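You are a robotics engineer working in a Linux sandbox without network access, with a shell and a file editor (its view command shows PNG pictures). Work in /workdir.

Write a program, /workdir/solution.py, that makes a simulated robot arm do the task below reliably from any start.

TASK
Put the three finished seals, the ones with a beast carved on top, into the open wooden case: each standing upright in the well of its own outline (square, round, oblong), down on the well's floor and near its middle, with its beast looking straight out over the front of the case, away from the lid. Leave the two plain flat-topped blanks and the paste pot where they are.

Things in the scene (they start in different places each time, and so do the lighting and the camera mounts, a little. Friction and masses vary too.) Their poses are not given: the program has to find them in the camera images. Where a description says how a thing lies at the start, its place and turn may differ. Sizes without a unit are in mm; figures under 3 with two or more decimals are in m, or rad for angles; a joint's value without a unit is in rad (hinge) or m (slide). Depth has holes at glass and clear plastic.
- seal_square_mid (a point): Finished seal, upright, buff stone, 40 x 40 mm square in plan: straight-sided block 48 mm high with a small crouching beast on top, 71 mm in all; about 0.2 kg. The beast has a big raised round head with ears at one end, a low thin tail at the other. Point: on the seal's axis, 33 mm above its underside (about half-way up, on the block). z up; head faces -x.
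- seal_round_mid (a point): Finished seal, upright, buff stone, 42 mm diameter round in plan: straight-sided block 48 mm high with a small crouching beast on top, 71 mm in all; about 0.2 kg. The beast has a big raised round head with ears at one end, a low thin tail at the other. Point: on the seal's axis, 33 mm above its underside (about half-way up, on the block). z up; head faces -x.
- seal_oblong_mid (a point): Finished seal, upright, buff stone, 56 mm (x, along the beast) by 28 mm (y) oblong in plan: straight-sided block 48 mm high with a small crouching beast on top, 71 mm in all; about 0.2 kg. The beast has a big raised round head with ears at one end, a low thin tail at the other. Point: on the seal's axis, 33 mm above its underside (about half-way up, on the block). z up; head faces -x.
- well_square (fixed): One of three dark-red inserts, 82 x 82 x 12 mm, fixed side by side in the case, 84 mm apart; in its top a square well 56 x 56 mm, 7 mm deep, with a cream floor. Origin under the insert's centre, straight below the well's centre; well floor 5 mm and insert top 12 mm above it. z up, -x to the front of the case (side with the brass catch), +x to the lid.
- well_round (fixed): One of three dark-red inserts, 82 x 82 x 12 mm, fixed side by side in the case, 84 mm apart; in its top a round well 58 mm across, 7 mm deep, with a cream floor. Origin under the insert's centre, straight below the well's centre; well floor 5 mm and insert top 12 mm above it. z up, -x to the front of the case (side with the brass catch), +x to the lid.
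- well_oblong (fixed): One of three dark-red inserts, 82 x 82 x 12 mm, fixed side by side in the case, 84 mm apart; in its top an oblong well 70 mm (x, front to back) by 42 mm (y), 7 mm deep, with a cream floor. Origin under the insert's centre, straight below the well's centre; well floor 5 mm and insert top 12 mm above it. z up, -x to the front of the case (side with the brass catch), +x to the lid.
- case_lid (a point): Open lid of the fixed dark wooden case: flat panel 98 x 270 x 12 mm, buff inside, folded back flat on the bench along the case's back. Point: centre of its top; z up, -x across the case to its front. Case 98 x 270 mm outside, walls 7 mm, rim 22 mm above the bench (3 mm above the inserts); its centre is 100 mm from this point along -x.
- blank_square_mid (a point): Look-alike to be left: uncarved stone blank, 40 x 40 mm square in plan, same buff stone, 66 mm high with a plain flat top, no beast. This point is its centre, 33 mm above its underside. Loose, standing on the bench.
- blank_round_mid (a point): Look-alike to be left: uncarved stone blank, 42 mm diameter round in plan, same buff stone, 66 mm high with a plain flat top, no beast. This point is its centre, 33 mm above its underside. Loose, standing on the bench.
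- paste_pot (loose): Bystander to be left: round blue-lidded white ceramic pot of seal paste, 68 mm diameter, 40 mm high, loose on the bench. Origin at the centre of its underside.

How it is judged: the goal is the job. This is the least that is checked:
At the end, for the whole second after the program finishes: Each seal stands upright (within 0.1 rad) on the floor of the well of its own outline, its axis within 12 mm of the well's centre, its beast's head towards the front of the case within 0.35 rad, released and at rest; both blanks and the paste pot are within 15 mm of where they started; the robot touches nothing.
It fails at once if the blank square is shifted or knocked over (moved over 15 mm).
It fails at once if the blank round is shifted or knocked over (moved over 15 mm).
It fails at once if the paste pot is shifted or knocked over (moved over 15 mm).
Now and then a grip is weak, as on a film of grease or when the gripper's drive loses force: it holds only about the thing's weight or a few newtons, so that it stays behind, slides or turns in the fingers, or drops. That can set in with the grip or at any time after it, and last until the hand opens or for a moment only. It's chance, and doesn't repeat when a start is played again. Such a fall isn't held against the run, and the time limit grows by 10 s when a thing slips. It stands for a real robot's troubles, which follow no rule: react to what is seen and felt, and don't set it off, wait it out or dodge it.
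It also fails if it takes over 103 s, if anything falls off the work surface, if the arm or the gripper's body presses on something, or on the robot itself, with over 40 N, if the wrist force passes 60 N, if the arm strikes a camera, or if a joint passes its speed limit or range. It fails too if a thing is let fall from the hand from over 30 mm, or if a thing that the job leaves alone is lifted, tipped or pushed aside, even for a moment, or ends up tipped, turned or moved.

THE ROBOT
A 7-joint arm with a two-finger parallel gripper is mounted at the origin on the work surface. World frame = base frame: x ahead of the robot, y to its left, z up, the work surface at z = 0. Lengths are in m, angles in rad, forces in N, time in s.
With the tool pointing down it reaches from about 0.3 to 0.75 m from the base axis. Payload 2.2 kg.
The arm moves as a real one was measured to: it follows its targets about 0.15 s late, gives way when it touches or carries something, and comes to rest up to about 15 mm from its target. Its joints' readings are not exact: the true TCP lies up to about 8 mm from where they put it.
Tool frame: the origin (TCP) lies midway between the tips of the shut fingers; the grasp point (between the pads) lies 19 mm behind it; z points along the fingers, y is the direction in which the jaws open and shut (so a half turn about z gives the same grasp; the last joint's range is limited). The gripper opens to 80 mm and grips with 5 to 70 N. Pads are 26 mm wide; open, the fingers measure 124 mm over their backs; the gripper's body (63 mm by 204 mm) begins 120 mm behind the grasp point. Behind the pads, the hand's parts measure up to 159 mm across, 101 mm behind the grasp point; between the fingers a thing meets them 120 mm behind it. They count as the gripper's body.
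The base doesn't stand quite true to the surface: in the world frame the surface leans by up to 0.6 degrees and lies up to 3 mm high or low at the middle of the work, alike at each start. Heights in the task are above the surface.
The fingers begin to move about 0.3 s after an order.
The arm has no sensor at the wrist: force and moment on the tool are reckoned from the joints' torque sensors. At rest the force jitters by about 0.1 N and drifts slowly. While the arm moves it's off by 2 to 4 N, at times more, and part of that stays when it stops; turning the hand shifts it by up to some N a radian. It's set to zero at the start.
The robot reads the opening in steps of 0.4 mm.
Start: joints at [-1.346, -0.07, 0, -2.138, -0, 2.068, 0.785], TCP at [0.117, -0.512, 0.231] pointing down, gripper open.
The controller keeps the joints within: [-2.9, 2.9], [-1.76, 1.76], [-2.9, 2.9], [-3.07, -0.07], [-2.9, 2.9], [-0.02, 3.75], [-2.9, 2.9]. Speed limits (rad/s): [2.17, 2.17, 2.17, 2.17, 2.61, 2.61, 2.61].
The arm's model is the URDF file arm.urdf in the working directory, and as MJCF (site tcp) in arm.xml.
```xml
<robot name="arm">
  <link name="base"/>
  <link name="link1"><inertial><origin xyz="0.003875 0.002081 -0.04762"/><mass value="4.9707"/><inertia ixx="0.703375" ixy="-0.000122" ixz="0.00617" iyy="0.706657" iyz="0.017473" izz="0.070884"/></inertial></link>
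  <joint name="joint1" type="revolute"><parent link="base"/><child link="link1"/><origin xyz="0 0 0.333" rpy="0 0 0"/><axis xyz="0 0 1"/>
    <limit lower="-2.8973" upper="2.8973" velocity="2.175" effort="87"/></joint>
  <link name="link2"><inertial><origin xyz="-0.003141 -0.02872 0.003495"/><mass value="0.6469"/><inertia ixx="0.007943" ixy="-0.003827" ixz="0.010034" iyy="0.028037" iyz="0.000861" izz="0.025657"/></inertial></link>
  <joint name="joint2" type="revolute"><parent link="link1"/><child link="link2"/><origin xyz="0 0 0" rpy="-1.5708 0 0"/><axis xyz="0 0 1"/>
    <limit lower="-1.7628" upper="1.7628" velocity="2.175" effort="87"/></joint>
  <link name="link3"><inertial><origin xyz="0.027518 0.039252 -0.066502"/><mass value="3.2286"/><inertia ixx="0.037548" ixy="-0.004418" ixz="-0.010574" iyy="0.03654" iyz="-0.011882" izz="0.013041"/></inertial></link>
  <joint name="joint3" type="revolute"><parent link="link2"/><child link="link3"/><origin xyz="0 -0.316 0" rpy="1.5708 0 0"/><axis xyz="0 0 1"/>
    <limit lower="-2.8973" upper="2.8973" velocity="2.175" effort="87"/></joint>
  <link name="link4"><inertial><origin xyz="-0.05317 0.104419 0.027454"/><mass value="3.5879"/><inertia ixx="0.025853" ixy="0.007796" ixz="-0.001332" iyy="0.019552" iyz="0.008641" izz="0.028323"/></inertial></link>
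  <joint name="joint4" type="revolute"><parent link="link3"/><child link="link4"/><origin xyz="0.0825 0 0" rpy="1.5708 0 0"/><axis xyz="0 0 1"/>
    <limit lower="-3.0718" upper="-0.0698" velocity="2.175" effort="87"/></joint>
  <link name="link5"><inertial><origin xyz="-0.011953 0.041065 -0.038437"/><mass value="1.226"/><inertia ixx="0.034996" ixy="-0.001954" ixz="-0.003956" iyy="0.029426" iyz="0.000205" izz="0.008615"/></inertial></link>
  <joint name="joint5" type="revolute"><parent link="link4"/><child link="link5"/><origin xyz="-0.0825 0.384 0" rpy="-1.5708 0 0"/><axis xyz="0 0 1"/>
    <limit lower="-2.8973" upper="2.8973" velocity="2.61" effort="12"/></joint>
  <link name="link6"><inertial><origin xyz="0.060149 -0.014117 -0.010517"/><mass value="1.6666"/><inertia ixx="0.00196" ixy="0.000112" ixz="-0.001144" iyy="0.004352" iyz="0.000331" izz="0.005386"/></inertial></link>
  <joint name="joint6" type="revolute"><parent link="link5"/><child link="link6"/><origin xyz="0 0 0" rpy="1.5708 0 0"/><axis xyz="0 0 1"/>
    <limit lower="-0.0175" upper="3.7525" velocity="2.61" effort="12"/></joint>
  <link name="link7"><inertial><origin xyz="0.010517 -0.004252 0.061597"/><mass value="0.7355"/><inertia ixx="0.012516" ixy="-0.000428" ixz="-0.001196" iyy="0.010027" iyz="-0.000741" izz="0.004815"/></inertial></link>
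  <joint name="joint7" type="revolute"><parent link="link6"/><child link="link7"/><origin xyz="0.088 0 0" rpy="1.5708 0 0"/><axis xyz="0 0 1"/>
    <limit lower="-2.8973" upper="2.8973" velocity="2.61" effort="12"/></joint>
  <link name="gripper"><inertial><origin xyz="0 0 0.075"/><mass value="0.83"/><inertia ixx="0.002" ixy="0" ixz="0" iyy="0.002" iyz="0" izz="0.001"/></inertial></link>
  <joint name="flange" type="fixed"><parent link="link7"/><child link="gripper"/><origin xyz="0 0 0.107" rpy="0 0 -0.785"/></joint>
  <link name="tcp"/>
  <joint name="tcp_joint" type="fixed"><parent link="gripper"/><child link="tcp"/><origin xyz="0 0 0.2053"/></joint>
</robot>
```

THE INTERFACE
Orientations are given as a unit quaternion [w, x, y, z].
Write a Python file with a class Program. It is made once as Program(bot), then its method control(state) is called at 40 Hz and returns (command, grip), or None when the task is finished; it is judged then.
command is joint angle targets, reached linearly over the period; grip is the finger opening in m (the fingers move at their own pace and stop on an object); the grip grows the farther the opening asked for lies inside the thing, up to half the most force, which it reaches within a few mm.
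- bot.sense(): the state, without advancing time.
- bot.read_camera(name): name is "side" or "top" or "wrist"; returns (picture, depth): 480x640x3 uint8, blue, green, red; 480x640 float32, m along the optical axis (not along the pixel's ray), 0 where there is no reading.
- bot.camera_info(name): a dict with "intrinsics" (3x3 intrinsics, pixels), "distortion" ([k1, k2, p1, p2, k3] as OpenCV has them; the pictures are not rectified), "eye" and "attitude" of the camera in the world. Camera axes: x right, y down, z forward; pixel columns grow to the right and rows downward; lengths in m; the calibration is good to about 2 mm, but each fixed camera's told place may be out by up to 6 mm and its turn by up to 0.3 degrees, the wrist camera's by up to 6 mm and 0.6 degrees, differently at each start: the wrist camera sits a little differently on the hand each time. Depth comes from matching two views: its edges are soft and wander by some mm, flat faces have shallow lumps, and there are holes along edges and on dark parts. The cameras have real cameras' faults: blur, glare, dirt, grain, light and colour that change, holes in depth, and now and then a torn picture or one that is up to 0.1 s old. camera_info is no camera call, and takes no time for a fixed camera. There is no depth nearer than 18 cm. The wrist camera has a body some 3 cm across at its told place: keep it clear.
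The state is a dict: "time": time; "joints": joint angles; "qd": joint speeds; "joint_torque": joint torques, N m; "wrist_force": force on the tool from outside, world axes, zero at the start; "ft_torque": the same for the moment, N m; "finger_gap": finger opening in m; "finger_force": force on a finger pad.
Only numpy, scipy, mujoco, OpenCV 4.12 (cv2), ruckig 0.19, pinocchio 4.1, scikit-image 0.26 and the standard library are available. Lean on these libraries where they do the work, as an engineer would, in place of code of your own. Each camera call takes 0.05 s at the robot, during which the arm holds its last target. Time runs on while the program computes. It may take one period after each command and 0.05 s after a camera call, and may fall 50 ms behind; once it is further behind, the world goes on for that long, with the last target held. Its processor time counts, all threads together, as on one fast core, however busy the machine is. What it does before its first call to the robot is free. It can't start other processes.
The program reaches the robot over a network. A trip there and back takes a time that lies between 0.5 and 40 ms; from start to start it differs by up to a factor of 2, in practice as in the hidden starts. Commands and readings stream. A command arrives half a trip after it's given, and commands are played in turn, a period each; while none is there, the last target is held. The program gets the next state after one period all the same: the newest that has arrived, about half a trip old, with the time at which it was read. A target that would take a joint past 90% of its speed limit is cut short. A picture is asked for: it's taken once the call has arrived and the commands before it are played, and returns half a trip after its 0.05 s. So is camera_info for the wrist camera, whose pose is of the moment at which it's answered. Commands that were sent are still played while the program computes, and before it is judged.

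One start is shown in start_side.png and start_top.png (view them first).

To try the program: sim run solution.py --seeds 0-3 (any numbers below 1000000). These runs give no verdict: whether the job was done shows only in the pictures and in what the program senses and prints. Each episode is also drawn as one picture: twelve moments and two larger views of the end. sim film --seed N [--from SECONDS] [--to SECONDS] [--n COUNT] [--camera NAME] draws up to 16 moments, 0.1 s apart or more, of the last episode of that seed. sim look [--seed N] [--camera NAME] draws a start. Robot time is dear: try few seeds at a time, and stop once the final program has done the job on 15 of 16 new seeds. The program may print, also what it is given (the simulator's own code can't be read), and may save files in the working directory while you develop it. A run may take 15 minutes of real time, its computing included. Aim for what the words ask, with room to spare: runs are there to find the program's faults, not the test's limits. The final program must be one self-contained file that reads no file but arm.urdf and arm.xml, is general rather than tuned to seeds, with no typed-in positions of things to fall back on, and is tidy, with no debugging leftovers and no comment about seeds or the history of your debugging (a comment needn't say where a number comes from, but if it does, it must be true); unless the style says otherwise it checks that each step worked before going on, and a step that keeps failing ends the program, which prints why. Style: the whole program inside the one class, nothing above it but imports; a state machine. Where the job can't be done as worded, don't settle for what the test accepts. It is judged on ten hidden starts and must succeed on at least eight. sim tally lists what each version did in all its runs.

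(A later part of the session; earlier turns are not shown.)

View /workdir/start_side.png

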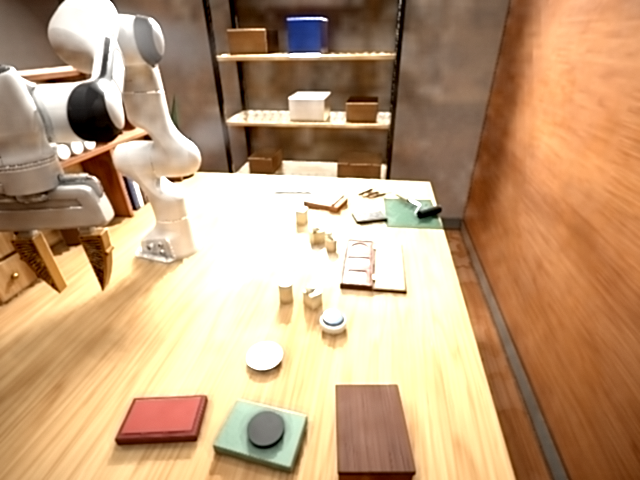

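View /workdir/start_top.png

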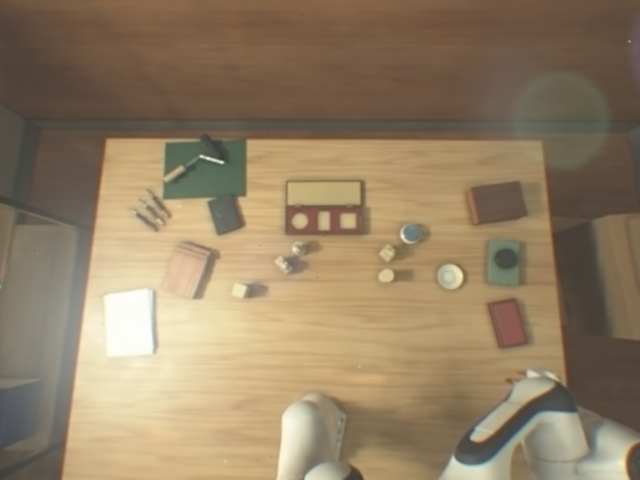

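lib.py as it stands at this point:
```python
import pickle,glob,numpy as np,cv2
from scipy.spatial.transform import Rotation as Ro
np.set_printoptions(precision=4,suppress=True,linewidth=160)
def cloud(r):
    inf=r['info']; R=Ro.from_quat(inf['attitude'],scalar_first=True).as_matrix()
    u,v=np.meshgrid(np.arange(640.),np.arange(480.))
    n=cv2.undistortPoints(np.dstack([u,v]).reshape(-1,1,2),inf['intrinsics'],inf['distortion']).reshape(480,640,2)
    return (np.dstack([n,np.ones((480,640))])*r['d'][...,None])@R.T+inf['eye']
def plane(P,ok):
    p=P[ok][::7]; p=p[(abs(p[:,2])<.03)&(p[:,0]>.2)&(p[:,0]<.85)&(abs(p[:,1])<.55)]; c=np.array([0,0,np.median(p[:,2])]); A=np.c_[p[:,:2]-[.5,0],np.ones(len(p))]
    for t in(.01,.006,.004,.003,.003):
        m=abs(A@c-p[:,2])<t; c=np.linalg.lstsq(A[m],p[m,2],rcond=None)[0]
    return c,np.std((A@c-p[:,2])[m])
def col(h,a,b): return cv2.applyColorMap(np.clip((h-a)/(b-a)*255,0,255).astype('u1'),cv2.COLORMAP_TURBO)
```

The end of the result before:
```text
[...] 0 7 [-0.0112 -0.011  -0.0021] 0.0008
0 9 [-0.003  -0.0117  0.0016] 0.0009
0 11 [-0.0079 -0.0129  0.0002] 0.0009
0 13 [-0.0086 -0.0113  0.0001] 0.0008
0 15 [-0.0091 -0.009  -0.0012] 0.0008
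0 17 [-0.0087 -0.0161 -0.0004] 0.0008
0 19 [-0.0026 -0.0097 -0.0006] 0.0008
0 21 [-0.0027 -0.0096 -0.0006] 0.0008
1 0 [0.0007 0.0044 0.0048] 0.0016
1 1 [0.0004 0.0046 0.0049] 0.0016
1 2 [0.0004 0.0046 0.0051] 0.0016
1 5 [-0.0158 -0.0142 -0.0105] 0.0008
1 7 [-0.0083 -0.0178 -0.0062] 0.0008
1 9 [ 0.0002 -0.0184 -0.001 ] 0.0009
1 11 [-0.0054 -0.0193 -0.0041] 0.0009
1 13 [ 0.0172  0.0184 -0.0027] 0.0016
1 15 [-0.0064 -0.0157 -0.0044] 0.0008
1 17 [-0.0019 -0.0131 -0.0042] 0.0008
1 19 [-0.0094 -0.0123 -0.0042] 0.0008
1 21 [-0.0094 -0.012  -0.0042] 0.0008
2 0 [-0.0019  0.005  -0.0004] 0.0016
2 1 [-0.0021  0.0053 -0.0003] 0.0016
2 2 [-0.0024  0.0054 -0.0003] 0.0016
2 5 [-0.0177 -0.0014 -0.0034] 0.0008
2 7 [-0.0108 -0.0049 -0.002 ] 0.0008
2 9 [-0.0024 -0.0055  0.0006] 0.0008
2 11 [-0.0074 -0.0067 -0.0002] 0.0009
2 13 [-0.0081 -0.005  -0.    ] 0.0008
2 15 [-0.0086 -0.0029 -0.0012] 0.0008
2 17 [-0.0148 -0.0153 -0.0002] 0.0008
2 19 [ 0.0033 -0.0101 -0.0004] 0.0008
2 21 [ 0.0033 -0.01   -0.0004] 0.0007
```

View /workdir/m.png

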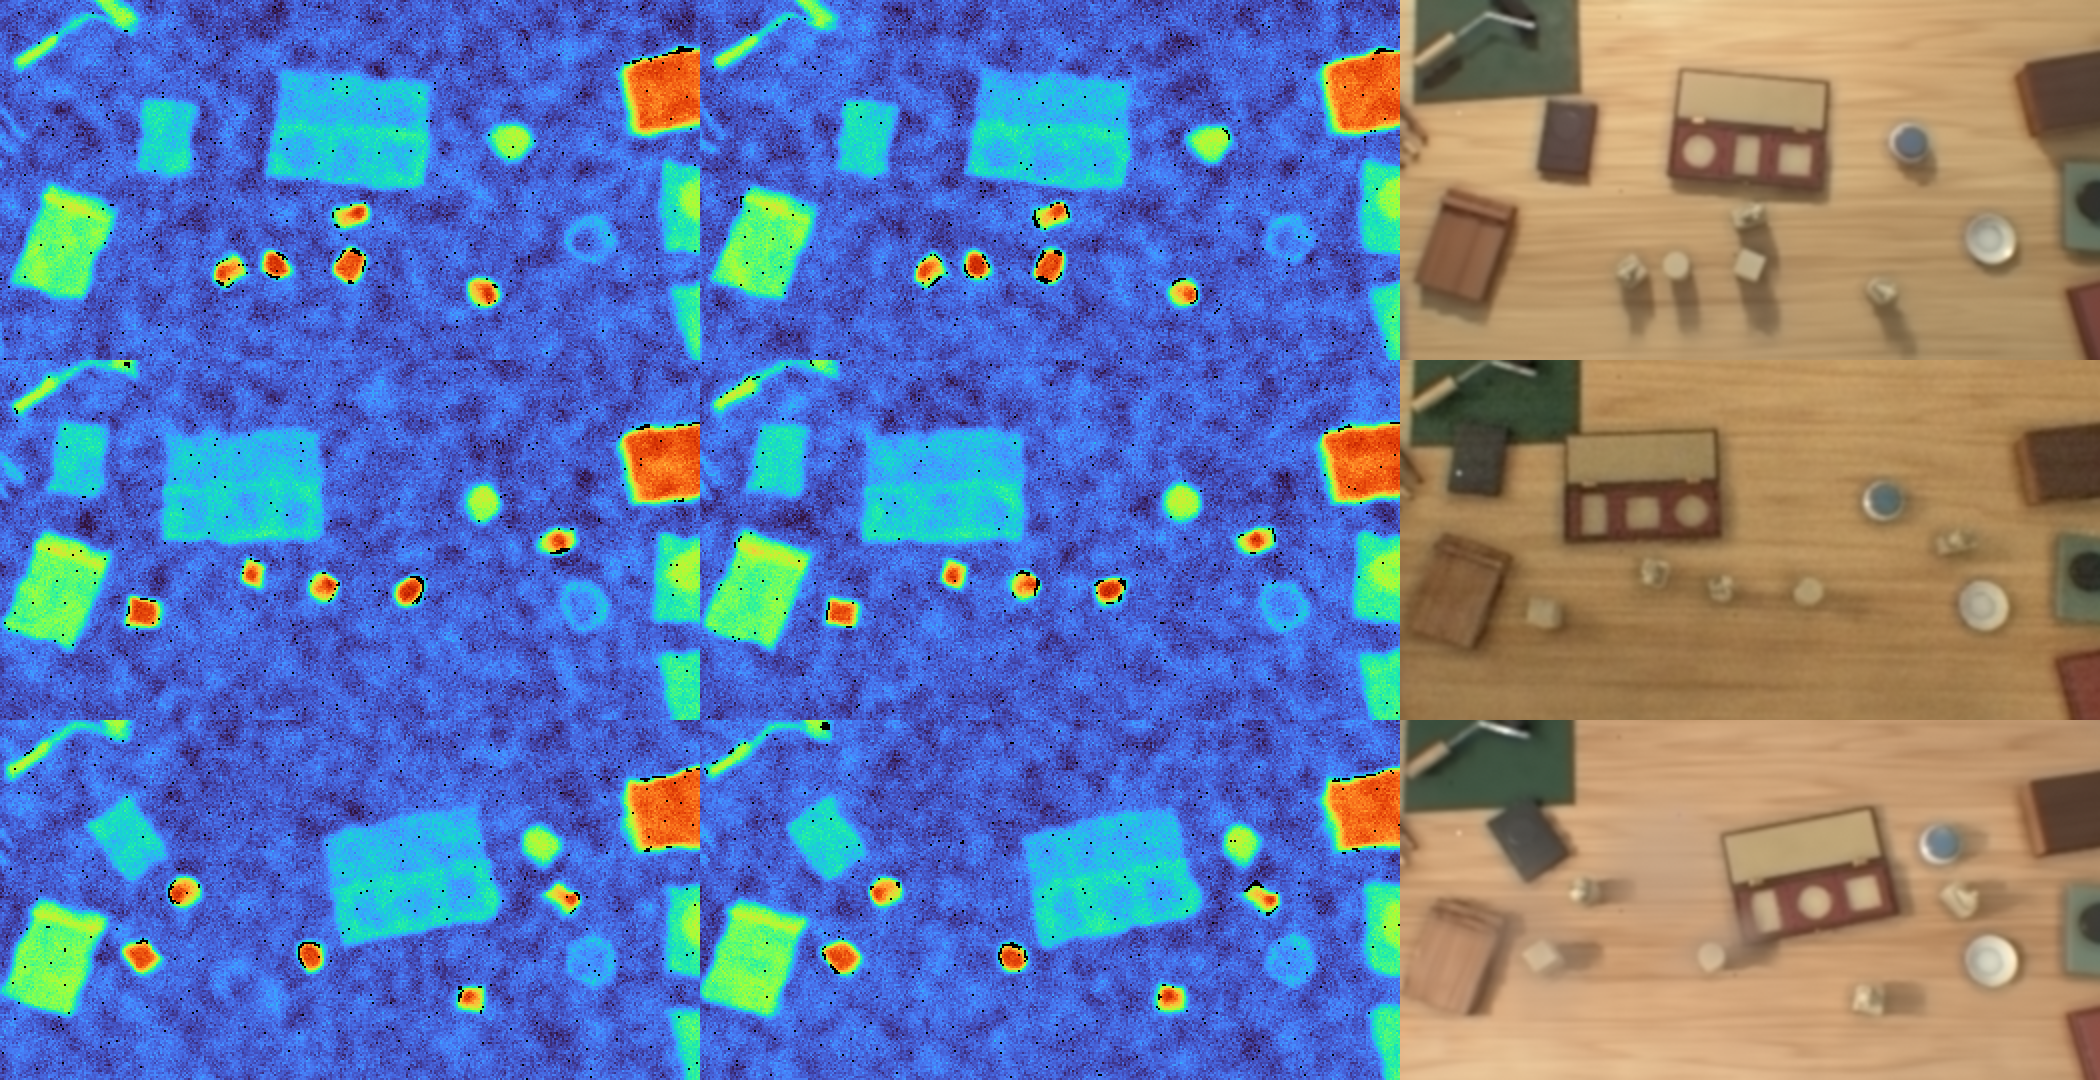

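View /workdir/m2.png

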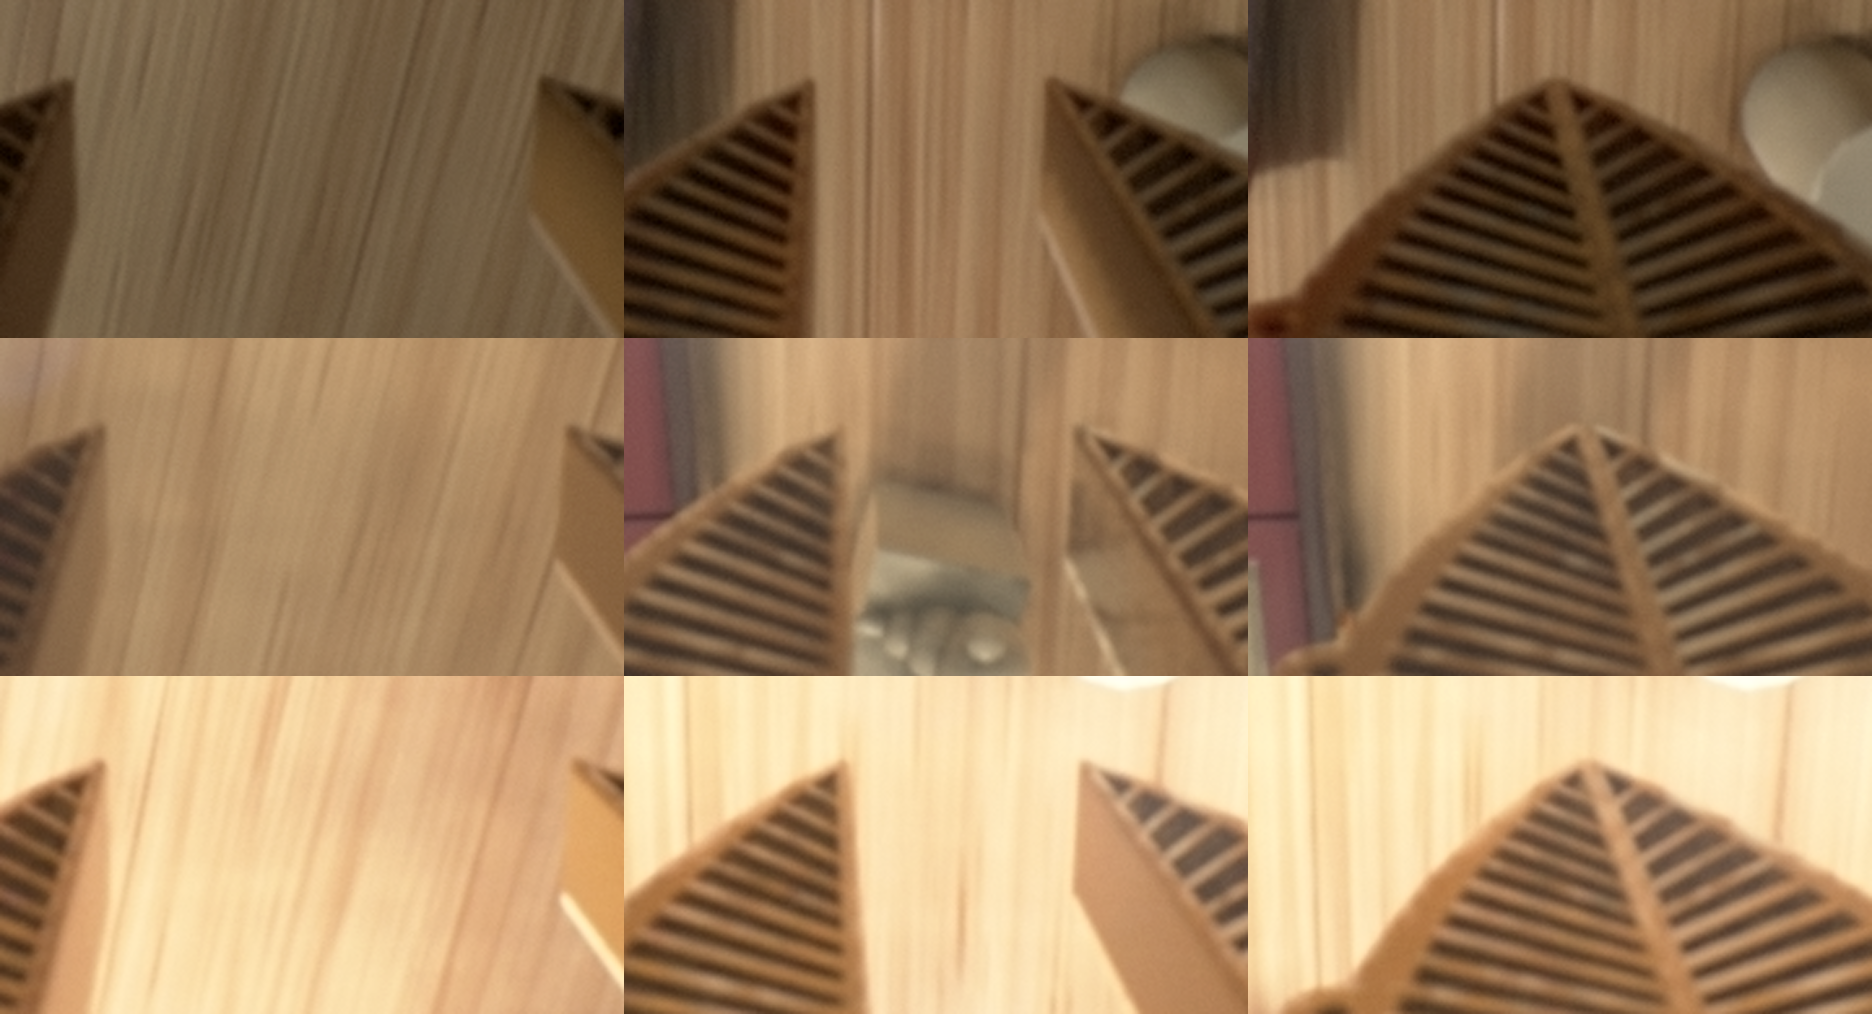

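```bash
cd /workdir; python -c "import matplotlib; print(matplotlib.__version__)"; cat > v3.py <<'E'
from lib import *
rec,log=pickle.load(open(sorted(glob.glob('data/p*.pk'))[0],'rb'))
t=np.array([s['time'] for s,q in log]); Q=np.array([s['joints'] for s,q in log]); C=np.array([q for s,q in log]); F=np.array([s['wrist_force'] for s,q in log])
W=1800;im=np.full((8*170,W,3),255,'u1')
X=(t/t[-1]*W)
for j in range(7):
    y0=j*170+85; cv2.line(im,(0,y0),(W,y0),(200,200,200))
    for k in(-1,1): cv2.line(im,(0,y0+k*20),(W,y0+k*20),(230,230,230))
    e=Q[:,j]-np.interp(t-.15,t,C[:,j]); v=np.gradient(C[:,j],t)
    cv2.polylines(im,[np.c_[X,y0-e*2000].astype('i4')],0,(0,0,255)); cv2.polylines(im,[np.c_[X,y0-v*60].astype('i4')],0,(255,0,0))
for k in range(3): cv2.polylines(im,[np.c_[X,7*170+85-F[:,k]*12].astype('i4')],0,[(0,0,255),(0,160,0),(255,0,0)][k])
cv2.imwrite('m.png',im)
print(log[-1][0]); print([round(s['finger_gap'],4) for s,q in log[-85:]])
t=[]
for k,f in enumerate(sorted(glob.glob('data/p*.pk'))):
    rec,log=pickle.load(open(f,'rb'))
    for i in (19,20):
        r=rec[i];P=cloud(r);ok=r['d']>0;c,s=plane(P,ok); h=P[...,2]-(P[...,0]-.5)*c[0]-P[...,1]*c[1]-c[2]
        v=col(h,.035,.075); v[~ok]=0
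        if k==0: t.append(cv2.resize(np.hstack([v[40:180,300:580],r['im'][40:180,300:580]]),None,fx=3.3,fy=3.3,interpolation=0))
cv2.imwrite('m2.png',np.vstack(t))
E
python v3.py
```

View /workdir/m.png

View /workdir/m2.png

```text
{'time': 24.125, 'joints': array([ 0.1025,  0.0041, -0.0009, -2.366 , -0.    ,  2.3703,  2.4337]), 'qd': array([-0.0007,  0.0014,  0.0006,  0.0014,  0.0005,  0.0026,  0.0003]), 'joint_torque': array([ -0.9291, -28.0393,  -0.6886,  21.9032,   0.6464,   2.5284,   0.5073]), 'wrist_force': array([ 0.2887, -0.2255,  0.1419]), 'ft_torque': array([-0.0338, -0.0562,  0.0267]), 'finger_force': 0.0, 'finger_gap': 0.00038}
[0.0802, 0.0802, 0.0802, 0.0802, 0.0802, 0.0802, 0.0802, 0.0802, 0.0802, 0.0802, 0.0802, 0.0802, 0.0802, 0.0802, 0.0802, 0.0802, 0.0802, 0.0802, 0.0798, 0.0783, 0.0768, 0.0745, 0.0722, 0.0699, 0.0676, 0.065, 0.0627, 0.06, 0.0578, 0.0551, 0.0528, 0.0502, 0.0475, 0.0452, 0.0429, 0.0418, 0.041, 0.0407, 0.0403, 0.0403, 0.0403, 0.0399, 0.0399, 0.0399, 0.0399, 0.0399, 0.0399, 0.0399, 0.0399, 0.0399, 0.0399, 0.0399, 0.0399, 0.0399, 0.0399, 0.0399, 0.0399, 0.0399, 0.0395, 0.0384, 0.0365, 0.0346, 0.0323, 0.03, 0.0277, 0.0251, 0.0228, 0.0201, 0.0175, 0.0152, 0.0125, 0.0103, 0.0076, 0.0053, 0.003, 0.0019, 0.0011, 0.0008, 0.0004, 0.0004, 0.0004, 0.0004, 0.0004, 0.0004, 0.0004]
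Traceback (most recent call last):
  File "<string>", line 1, in <module>
    import matplotlib; print(matplotlib.__version__)
    ^^^^^^^^^^^^^^^^^
ModuleNotFoundError: No module named 'matplotlib'
```

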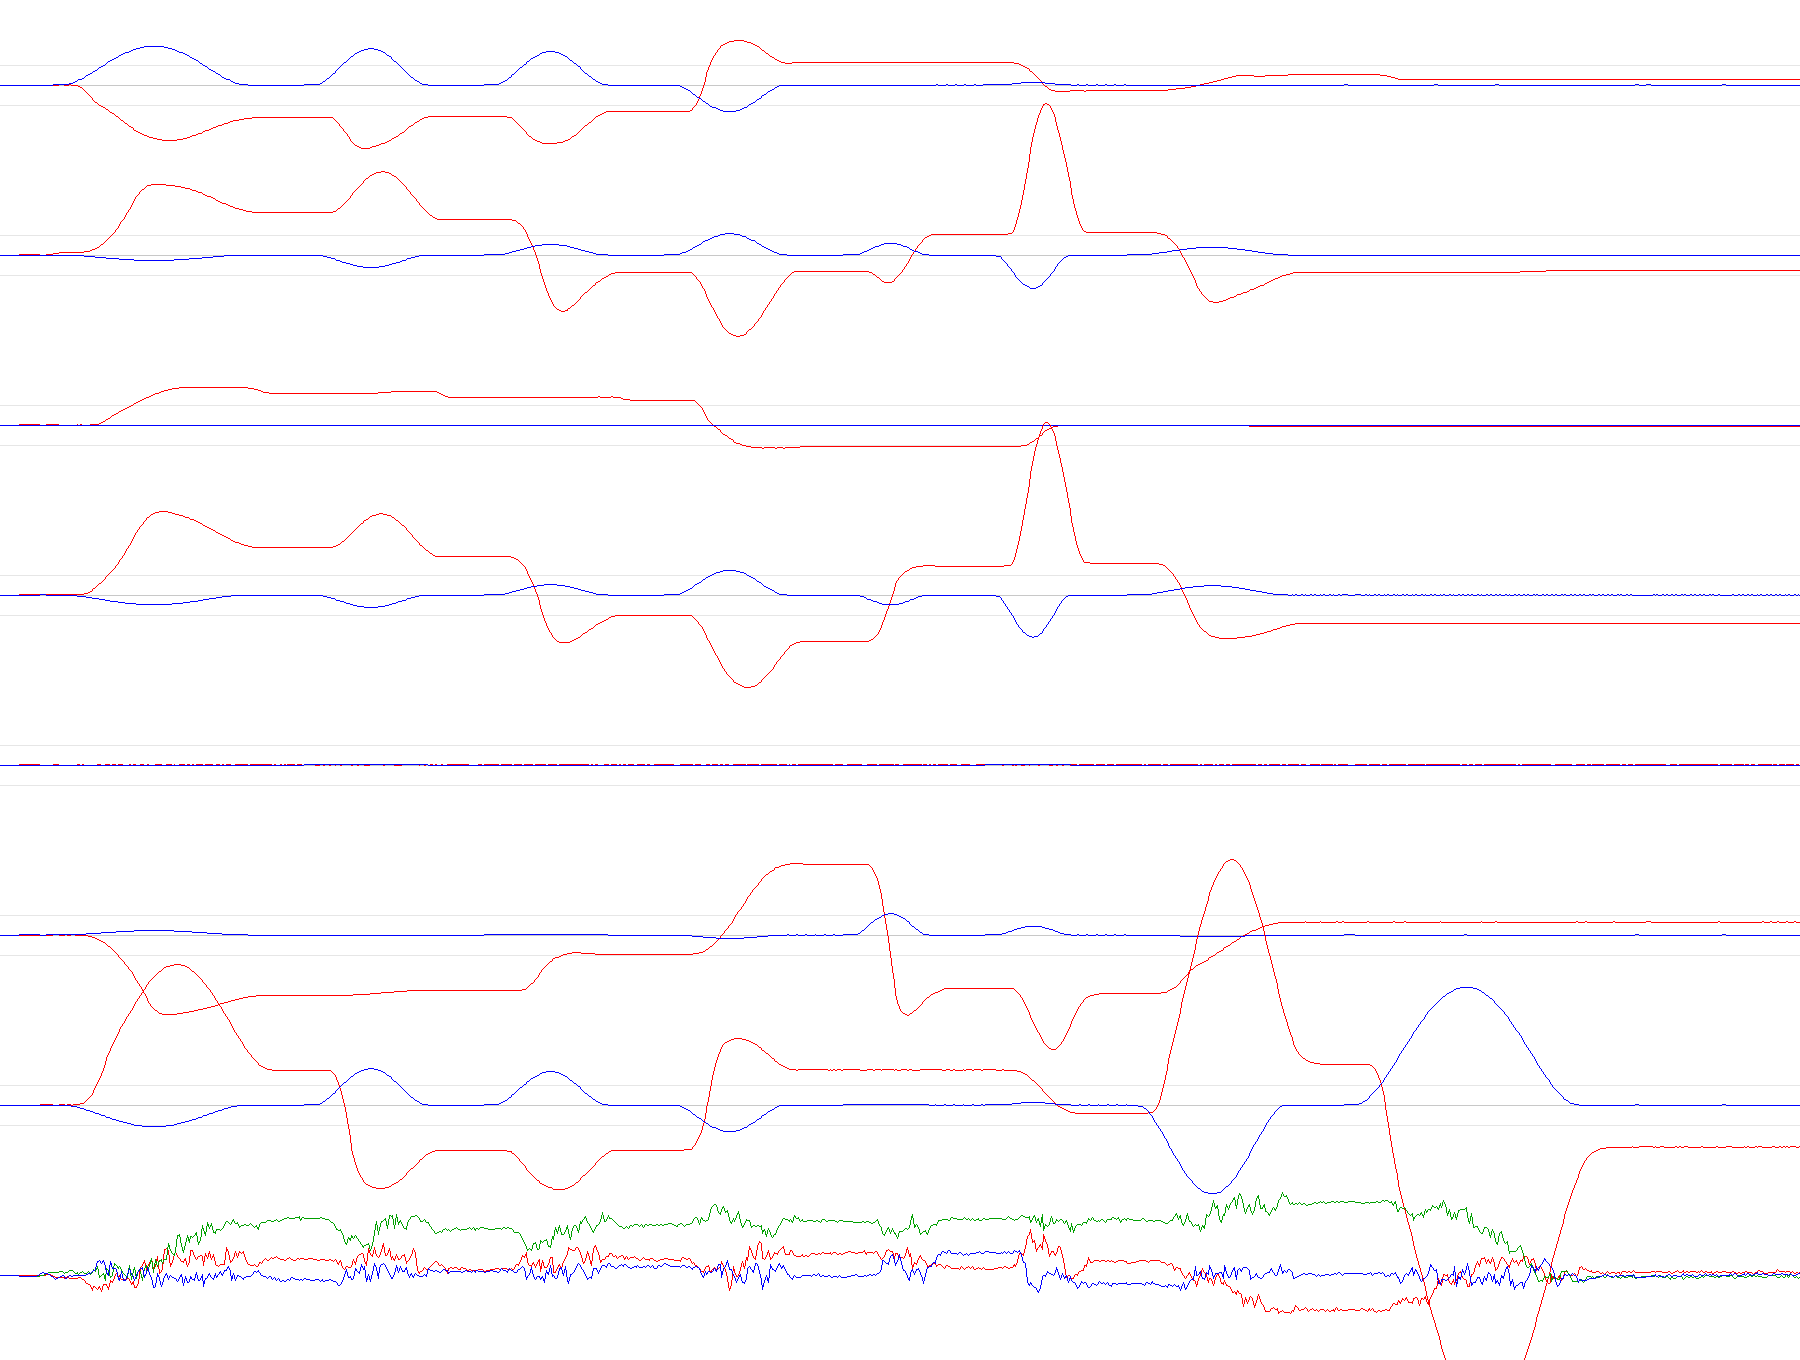

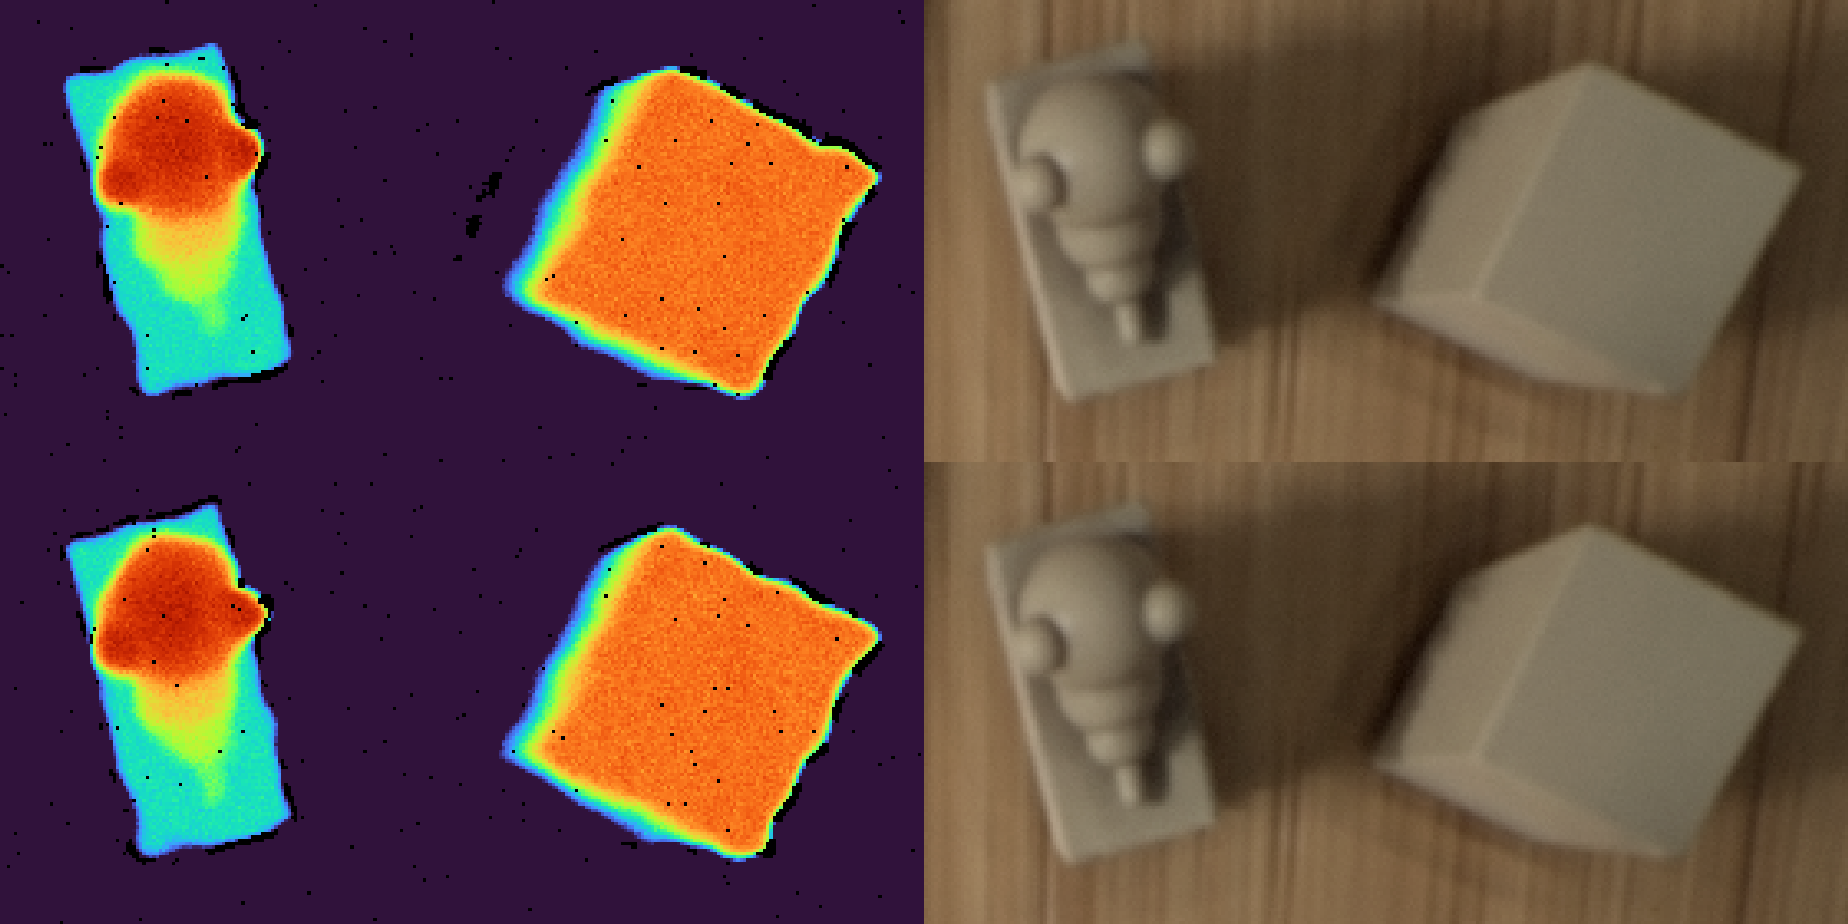

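```bash
cd /workdir; cat > v4.py <<'E'
from lib import *
import mujoco
from scipy.signal import savgol_filter as sg
from scipy.optimize import least_squares
m=mujoco.MjModel.from_xml_path('arm.xml'); d=mujoco.MjData(m)
for f in sorted(glob.glob('data/p*.pk'))[:2]:
  rec,log=pickle.load(open(f,'rb'))
  t=np.array([s['time'] for s,q in log]); Q=np.array([s['joints'] for s,q in log]); C=np.array([q for s,q in log]); V=np.array([s['qd'] for s,q in log])
  print(np.unique(np.diff(t).round(3),return_counts=True))
  A=sg(V,7,2,deriv=1,delta=.025,axis=0); Js=[];T=[]
  for q,v,a in zip(Q,V,A):
    d.qpos[:]=q; d.qvel[:]=0; d.qacc[:]=0; mujoco.mj_inverse(m,d); g=d.qfrc_inverse.copy(); d.qvel[:]=v; d.qacc[:]=a; mujoco.mj_inverse(m,d); T.append(d.qfrc_inverse-g)
    J=np.zeros((6,7)); mujoco.mj_jac(m,d,J[:3],J[3:],d.xpos[8],8); Js.append(J)
  Js=np.array(Js);T=np.array(T); w=abs(V)>.03
  Kq=np.array([40,30,50,25,35,25,10.]);Dq=np.array([4,6,5,5,3,2,1.])
  def res(x):
    Cd=np.stack([np.interp(t-x[0],t,C[:,j]) for j in range(7)],1); e=Cd-Q
    kx=np.repeat(x[1:3],3); dx=np.repeat(x[3:5],3)
    tau=Kq*e-Dq*V*x[12]+np.einsum('nij,ni->nj',Js,kx*np.einsum('nij,nj->ni',Js,e)-dx*np.einsum('nij,nj->ni',Js,V))
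    return (tau-T-x[5:12]*np.sign(V))[w]
  r=least_squares(res,np.r_[.05,750,15,37,2,np.ones(7)*.5,1],x_scale='jac'); print(r.x,np.std(r.fun),w.sum(0))
E
python v4.py
cat > v5.py <<'E'
from lib import *
from scipy.optimize import least_squares
from scipy import ndimage as ni
D=[]
for k,f in enumerate(sorted(glob.glob('data/p*.pk'))):
    rec,log=pickle.load(open(f,'rb'))
    for i in [4,5,6,7,8,9,10,11,12,21,22]:
        r=rec[i]; m=cv2.morphologyEx((r['d']<.215).astype('u1'),cv2.MORPH_OPEN,np.ones((5,5),'u1'))
        lab,n=ni.label(m); m=np.isin(lab,[l for l in np.unique(lab[-1]) if l]); m=ni.binary_fill_holes(m)
        e=m&~ni.binary_erosion(m,border_value=1); v,u=np.nonzero(e)
        D.append((k,r['st']['finger_gap'],np.c_[u,v].astype(float)[::2]))
inf=rec[5]['info']; p,B=rec[5]['fk']; R0=B.T@Ro.from_quat(inf['attitude'],scalar_first=True).as_matrix(); e0=B.T@(inf['eye']-p)
def proj(P,e,R): return cv2.projectPoints((P-e)@R,np.zeros(3),np.zeros(3),inf['intrinsics'],inf['distortion'])[0].reshape(-1,2)
def model(g,x):
    a,t0,sx,sy,si,b=x; L=.05; out=[]
    for s in(-1,1):
        out.append([[a+sx*L,s*(g/2+t0+sy*L),-L],[a,s*(g/2+t0),0],[a,s*(g/2-b),0],[-a,s*(g/2-b),0],[-a-sx*L,s*(g/2-b+si*L),-L]])
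    return np.array(out)
def dist(pts,U):
    a=U[:,:-1].reshape(-1,2); b=U[:,1:].reshape(-1,2); ab=b-a; w=pts[:,None]-a; t=np.clip((w*ab).sum(2)/(ab*ab).sum(1),0,1)
    return np.linalg.norm(w-t[...,None]*ab,axis=2).min(1)
def res(x,D):
    o=[]
    for k,g,pts in D:
        o.append(dist(pts,proj(model(g,x[:6]).reshape(-1,3),e0+x[6+3*k:9+3*k],R0).reshape(2,5,2)))
    return np.r_[np.concatenate(o),x[6:]*300]
x=np.r_[.011,.002,0.03,.33,0,0.001,np.zeros(9)]
for th in(20,8,6):
    E=[(k,g,p[dist(p,proj(model(g,x[:6]).reshape(-1,3),e0+x[6+3*k:9+3*k],R0).reshape(2,5,2))<th]) for k,g,p in D if g>.01]
    r=least_squares(res,x,args=(E,),x_scale='jac',loss='soft_l1',f_scale=2); x=r.x; print(x,np.sqrt(np.mean(r.fun**2)))
t=[]
for k in range(3):
  row=[]
  for G in(.08,.04,0):
    im=np.zeros((480,640,3),'u1')
    for kk,g,p in D:
        if kk==k and abs(g-G)<.005: im[p[:,1].astype(int),p[:,0].astype(int)]=255
    cv2.polylines(im,proj(model(G,x[:6]).reshape(-1,3),e0+x[6+3*k:9+3*k],R0).reshape(2,5,2).round().astype('i4'),0,(0,0,255)); row.append(im[230:])
  t.append(np.hstack(row))
cv2.imwrite('m.png',np.vstack(t))
E
python v5.py
```

View /workdir/m.png

```text
(array([0.025, 0.083, 0.092, 0.492]), array([870,   5,  16,   1]))
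[    0.0597   333.4045    -7.2295    27.2185    -0.764      1.2973     0.3457     0.2801     0.8193 -1028.0182     0.5342     0.09       1.1596] 0.2774523969255299 [233 291  21 306   0 106 403]
(array([0.025, 0.075, 0.083, 0.467]), array([870,   3,  18,   1]))
[    0.052    336.5968    -7.265     27.3163    -0.7695     1.2973     0.3444     0.2875     0.8219 -4270.1031     0.5304     0.0882     1.1593] 0.2742994036964385 [233 290  19 305   0 109 402]
[ 0.0127  0.0022  0.0261  0.4512 -0.0034  0.0015  0.0004  0.0037  0.0063  0.0028 -0.0012  0.0037  0.0016 -0.0023  0.0055] 1.9854402788588499
[ 0.0127  0.0025  0.0206  0.4479  0.0025  0.0022 -0.0003  0.0039  0.0096  0.002  -0.0008  0.0073  0.0007 -0.002   0.0092] 2.0412167164097363
[ 0.0127  0.0024  0.0143  0.4574  0.0036  0.0024 -0.0006  0.004   0.011   0.0017 -0.0007  0.0089  0.0004 -0.0019  0.0108] 2.0741857831581862
```

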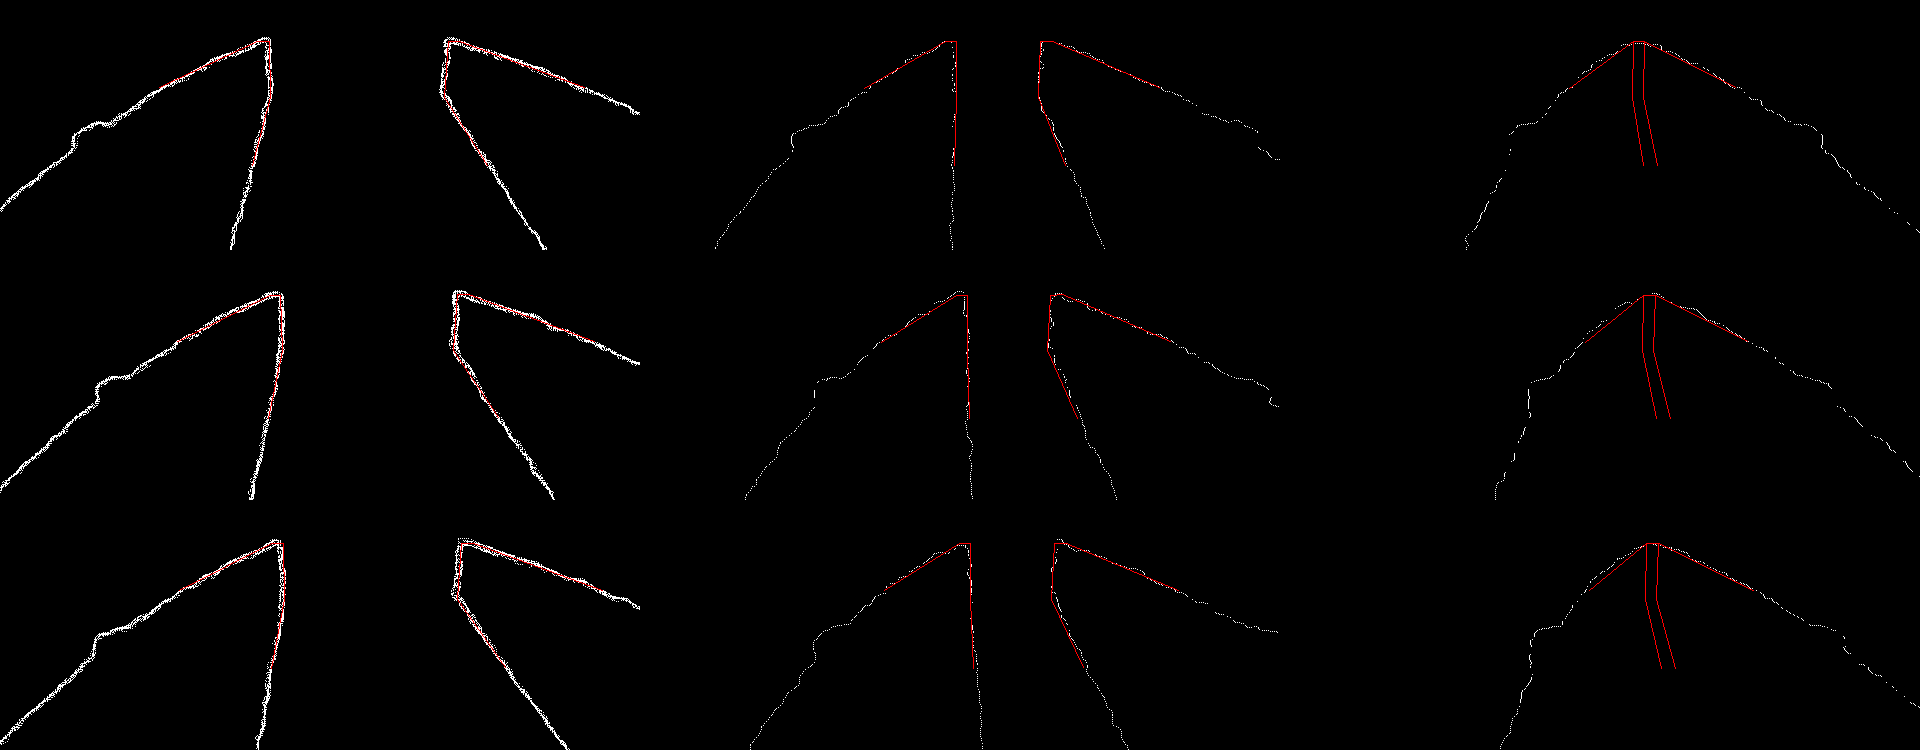

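```bash
cd /workdir; python - <<'E'
s=open('v4.py').read()
s=s.replace("d.xpos[8],8)","d.site_xpos[0],8)").replace("[:2]:","[:1]:")
exec(s)
def res(x):
    Cd=np.stack([np.interp(t-x[0],t,C[:,j]) for j in range(7)],1); e=Cd-Q
    kx=np.repeat(x[1:3],3); dx=np.repeat(x[3:5],3)
    tau=x[12:19]*e-x[19:26]*V+np.einsum('nij,ni->nj',Js,kx*np.einsum('nij,nj->ni',Js,e)-dx*np.einsum('nij,nj->ni',Js,V))
    return np.r_[(tau-T-x[5:12]*np.sign(V))[w],(x[12:19]-Kq)*.1,(x[19:]-Dq)*.3,(x[5:12]-.5)*.1]
r=least_squares(res,np.r_[.05,750,15,37,2,np.ones(7)*.5,Kq,Dq],x_scale='jac'); print(r.x,np.std(r.fun))
E
python - <<'E'
s=open('/workdir/v5.py').read()
s=s.replace("L=.05","L=.08").replace("for k,g,p in D if g>.01]","for k,g,p in D if g>.01]\n    E=[(k,g,p[(p[:,1]<p[:,1].min()+45)|((p[:,1]<p[:,1].min()+150)&(abs(p[:,0]-375)<140))]) for k,g,p in E]")
exec(s)
for k,f in enumerate(sorted(glob.glob('data/p*.pk'))):
    rec,log=pickle.load(open(f,'rb')); print([np.percentile(r['d'][(r['d']>0)&(r['d']<.2)],[50,75,90]) for r in rec[5:8]])
E
```

```text
(array([0.025, 0.083, 0.092, 0.492]), array([870,   5,  16,   1]))
[   0.0273  131.9664   -6.2387   13.6814   -0.5779    1.3052    0.0807   -0.3131    0.6304 1929.8019    0.8154    0.1689    1.171 ] 0.37752476472375707 [233 291  21 306   0 106 403]
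[-0.0543 78.3971 -4.9762  5.7777 -1.0158  0.8532  0.532  -0.0397  0.3026  0.5     0.45    0.0157 30.0117 30.1008 48.8387  3.0687 35.     18.3714  5.4639
  8.0662  6.2089  4.8557  2.0795  3.      2.9136  1.1422] 0.23771956130334768
[ 0.0132  0.0011  0.0079  0.4966 -0.0083  0.0007  0.0015  0.0034  0.0022  0.0039 -0.0014 -0.0002  0.0025 -0.0027  0.0017] 1.9126027494130189
[ 0.0132  0.0011  0.0079  0.4966 -0.0083  0.0007  0.0015  0.0034  0.0022  0.0039 -0.0014 -0.0002  0.0025 -0.0027  0.0017] 1.9126027543696775
[ 0.0132  0.0011  0.0079  0.4966 -0.0083  0.0007  0.0015  0.0034  0.0022  0.0039 -0.0014 -0.0002  0.0025 -0.0027  0.0017] 1.9126027540534656
[array([0.1854, 0.1901, 0.1952]), array([0.1855, 0.1902, 0.1944]), array([0.1851, 0.1896, 0.1943])]
[array([0.1863, 0.1905, 0.1948]), array([0.1862, 0.1904, 0.1951]), array([0.1865, 0.1908, 0.195 ])]
[array([0.1857, 0.1896, 0.1944]), array([0.1858, 0.19  , 0.1943]), array([0.1859, 0.19  , 0.1943])]
```

```bash
cd /workdir; cat > v6.py <<'E'
from lib import *
from scipy import ndimage as ni
from scipy.optimize import least_squares
# gather upright seals seen from close by, align them roughly, and average their height maps
rows=[]
for k,f in enumerate(sorted(glob.glob('data/p*.pk'))):
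    rec,log=pickle.load(open(f,'rb'))
    for i in range(5,21):
        r=rec[i];P=cloud(r);ok=r['d']>.2;c,s=plane(P,ok)
        if s>.0012: continue
        P[...,2]-=(P[...,0]-.5)*c[0]+P[...,1]*c[1]+c[2]
        lab,n=ni.label(ok&(P[...,2]>.044)&(P[...,2]<.08))
        for l in range(1,n+1):
            m=lab==l; p=P[m]
            if len(p)<1500 or np.percentile(p[:,2],98)<.068 or np.ptp(p[:,:2],axis=0).max()>.07: continue
            if (ni.binary_dilation(m,iterations=6)&cv2.morphologyEx((~ok).astype('u1'),cv2.MORPH_OPEN,np.ones((7,7))).astype(bool)).any() or m[[0,-1]].any() or m[:,[0,-1]].any(): continue
            if np.linalg.norm(p.mean(0)[:2]-r['info']['eye'][:2])>.09: continue
            (cx,cy),(w,h),a=cv2.minAreaRect((p[:,:2]*1000).astype('f4')); cc=np.array([cx,cy,0])/1000
            hd=p[p[:,2]>.066].mean(0)-cc; yaw=np.arctan2(-hd[1],-hd[0])
            print(k,i,len(p),round(w),round(h),np.linalg.norm(hd[:2]).round(4))
            g=cv2.dilate(r['d'],np.ones((3,3)))-cv2.erode(np.where(ok,r['d'],9).astype('f4'),np.ones((3,3)))
            p=P[m&(g<.006)]
            rows.append((round(max(w,h)),(p-cc)@Ro.from_euler('z',yaw).as_matrix()))
pickle.dump(rows,open('data/beast.pk','wb'))
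t=[]
for w,p in rows[::2][:8]:
    im=np.zeros((600,240,3),'u1'); c=col(p[:,2:3],.045,.073)[:,0]
    for a,b in zip(p,c):
        cv2.circle(im,(int(120+a[0]*4000),int(120+a[1]*4000)),1,b.tolist(),-1)
        if abs(a[1])<.002: cv2.circle(im,(int(120+a[0]*4000),int(560-a[2]*4000)),1,b.tolist(),-1)
    t.append(im)
cv2.imwrite('m.png',np.hstack(t))
def sdf(p,x):
    S=x.reshape(-1,4); q=np.c_[p[:,0],abs(p[:,1]),p[:,2]]
    return np.minimum((np.linalg.norm(q[:,None]-S[:,:3],axis=2)-S[:,3]).min(1),p[:,2]-.048)
x0=np.array([[-9,0,60,11],[-6,9.5,67,4],[1,0,53,10],[9,0,50,7],[16,0,51,3]])/1000
for sel in (lambda w:w>50,lambda w:w<=50):
    p=np.vstack([p for w,p in rows if sel(w)])[::3]; p=p[p[:,2]>.047]
    r=least_squares(lambda x:np.r_[sdf(p,x),x[[1,9,13,17]]*30],x0.ravel(),loss='soft_l1',f_scale=.001); print((r.x.reshape(-1,4)*1000).round(1),r.fun.std())
E
python v6.py
```

View /workdir/m.png

```text
0 7 2460 29 55 0.0098
0 8 2426 32 54 0.0095
0 17 5521 40 50 0.0049
0 18 5486 41 50 0.0041
0 19 4570 30 56 0.0098
0 20 4529 30 55 0.0098
1 7 2692 41 45 0.0064
1 7 1988 41 36 0.0086
1 8 1990 40 36 0.0084
1 15 4378 40 48 0.0061
1 15 3766 48 38 0.0077
1 16 4358 40 45 0.0077
1 16 3817 49 39 0.0084
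1 17 4231 40 44 0.0086
1 18 4197 39 43 0.0088
1 19 3632 40 42 0.0101
1 20 3590 40 40 0.0094
[[-11.    0.   59.6  11.6]
 [ -8.9   8.9  68.5   3. ]
 [ -2.5   0.   51.8  10.8]
 [  3.3   0.   48.8   9.3]
 [ 46.3   0.  106.7  62.6]] 0.000737515705703289
[[ -9.4   0.   59.2  12.2]
 [ -6.8   9.4  67.9   3.7]
 [  0.6  -0.   51.4  10.7]
 [ 13.6   3.2  51.2   3.5]
 [ 99.4   0.  167.6 140.9]] 0.0012083021131292949
```

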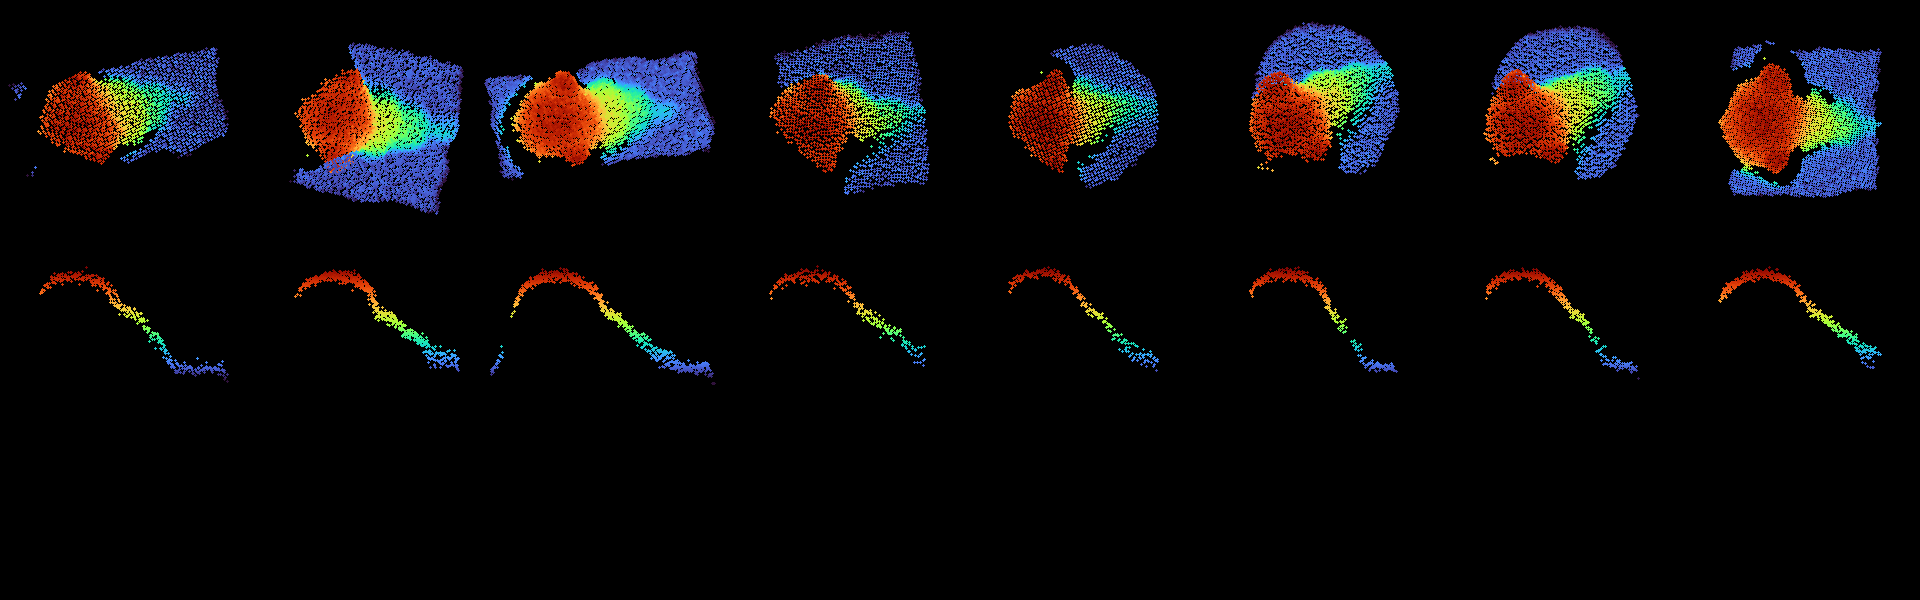

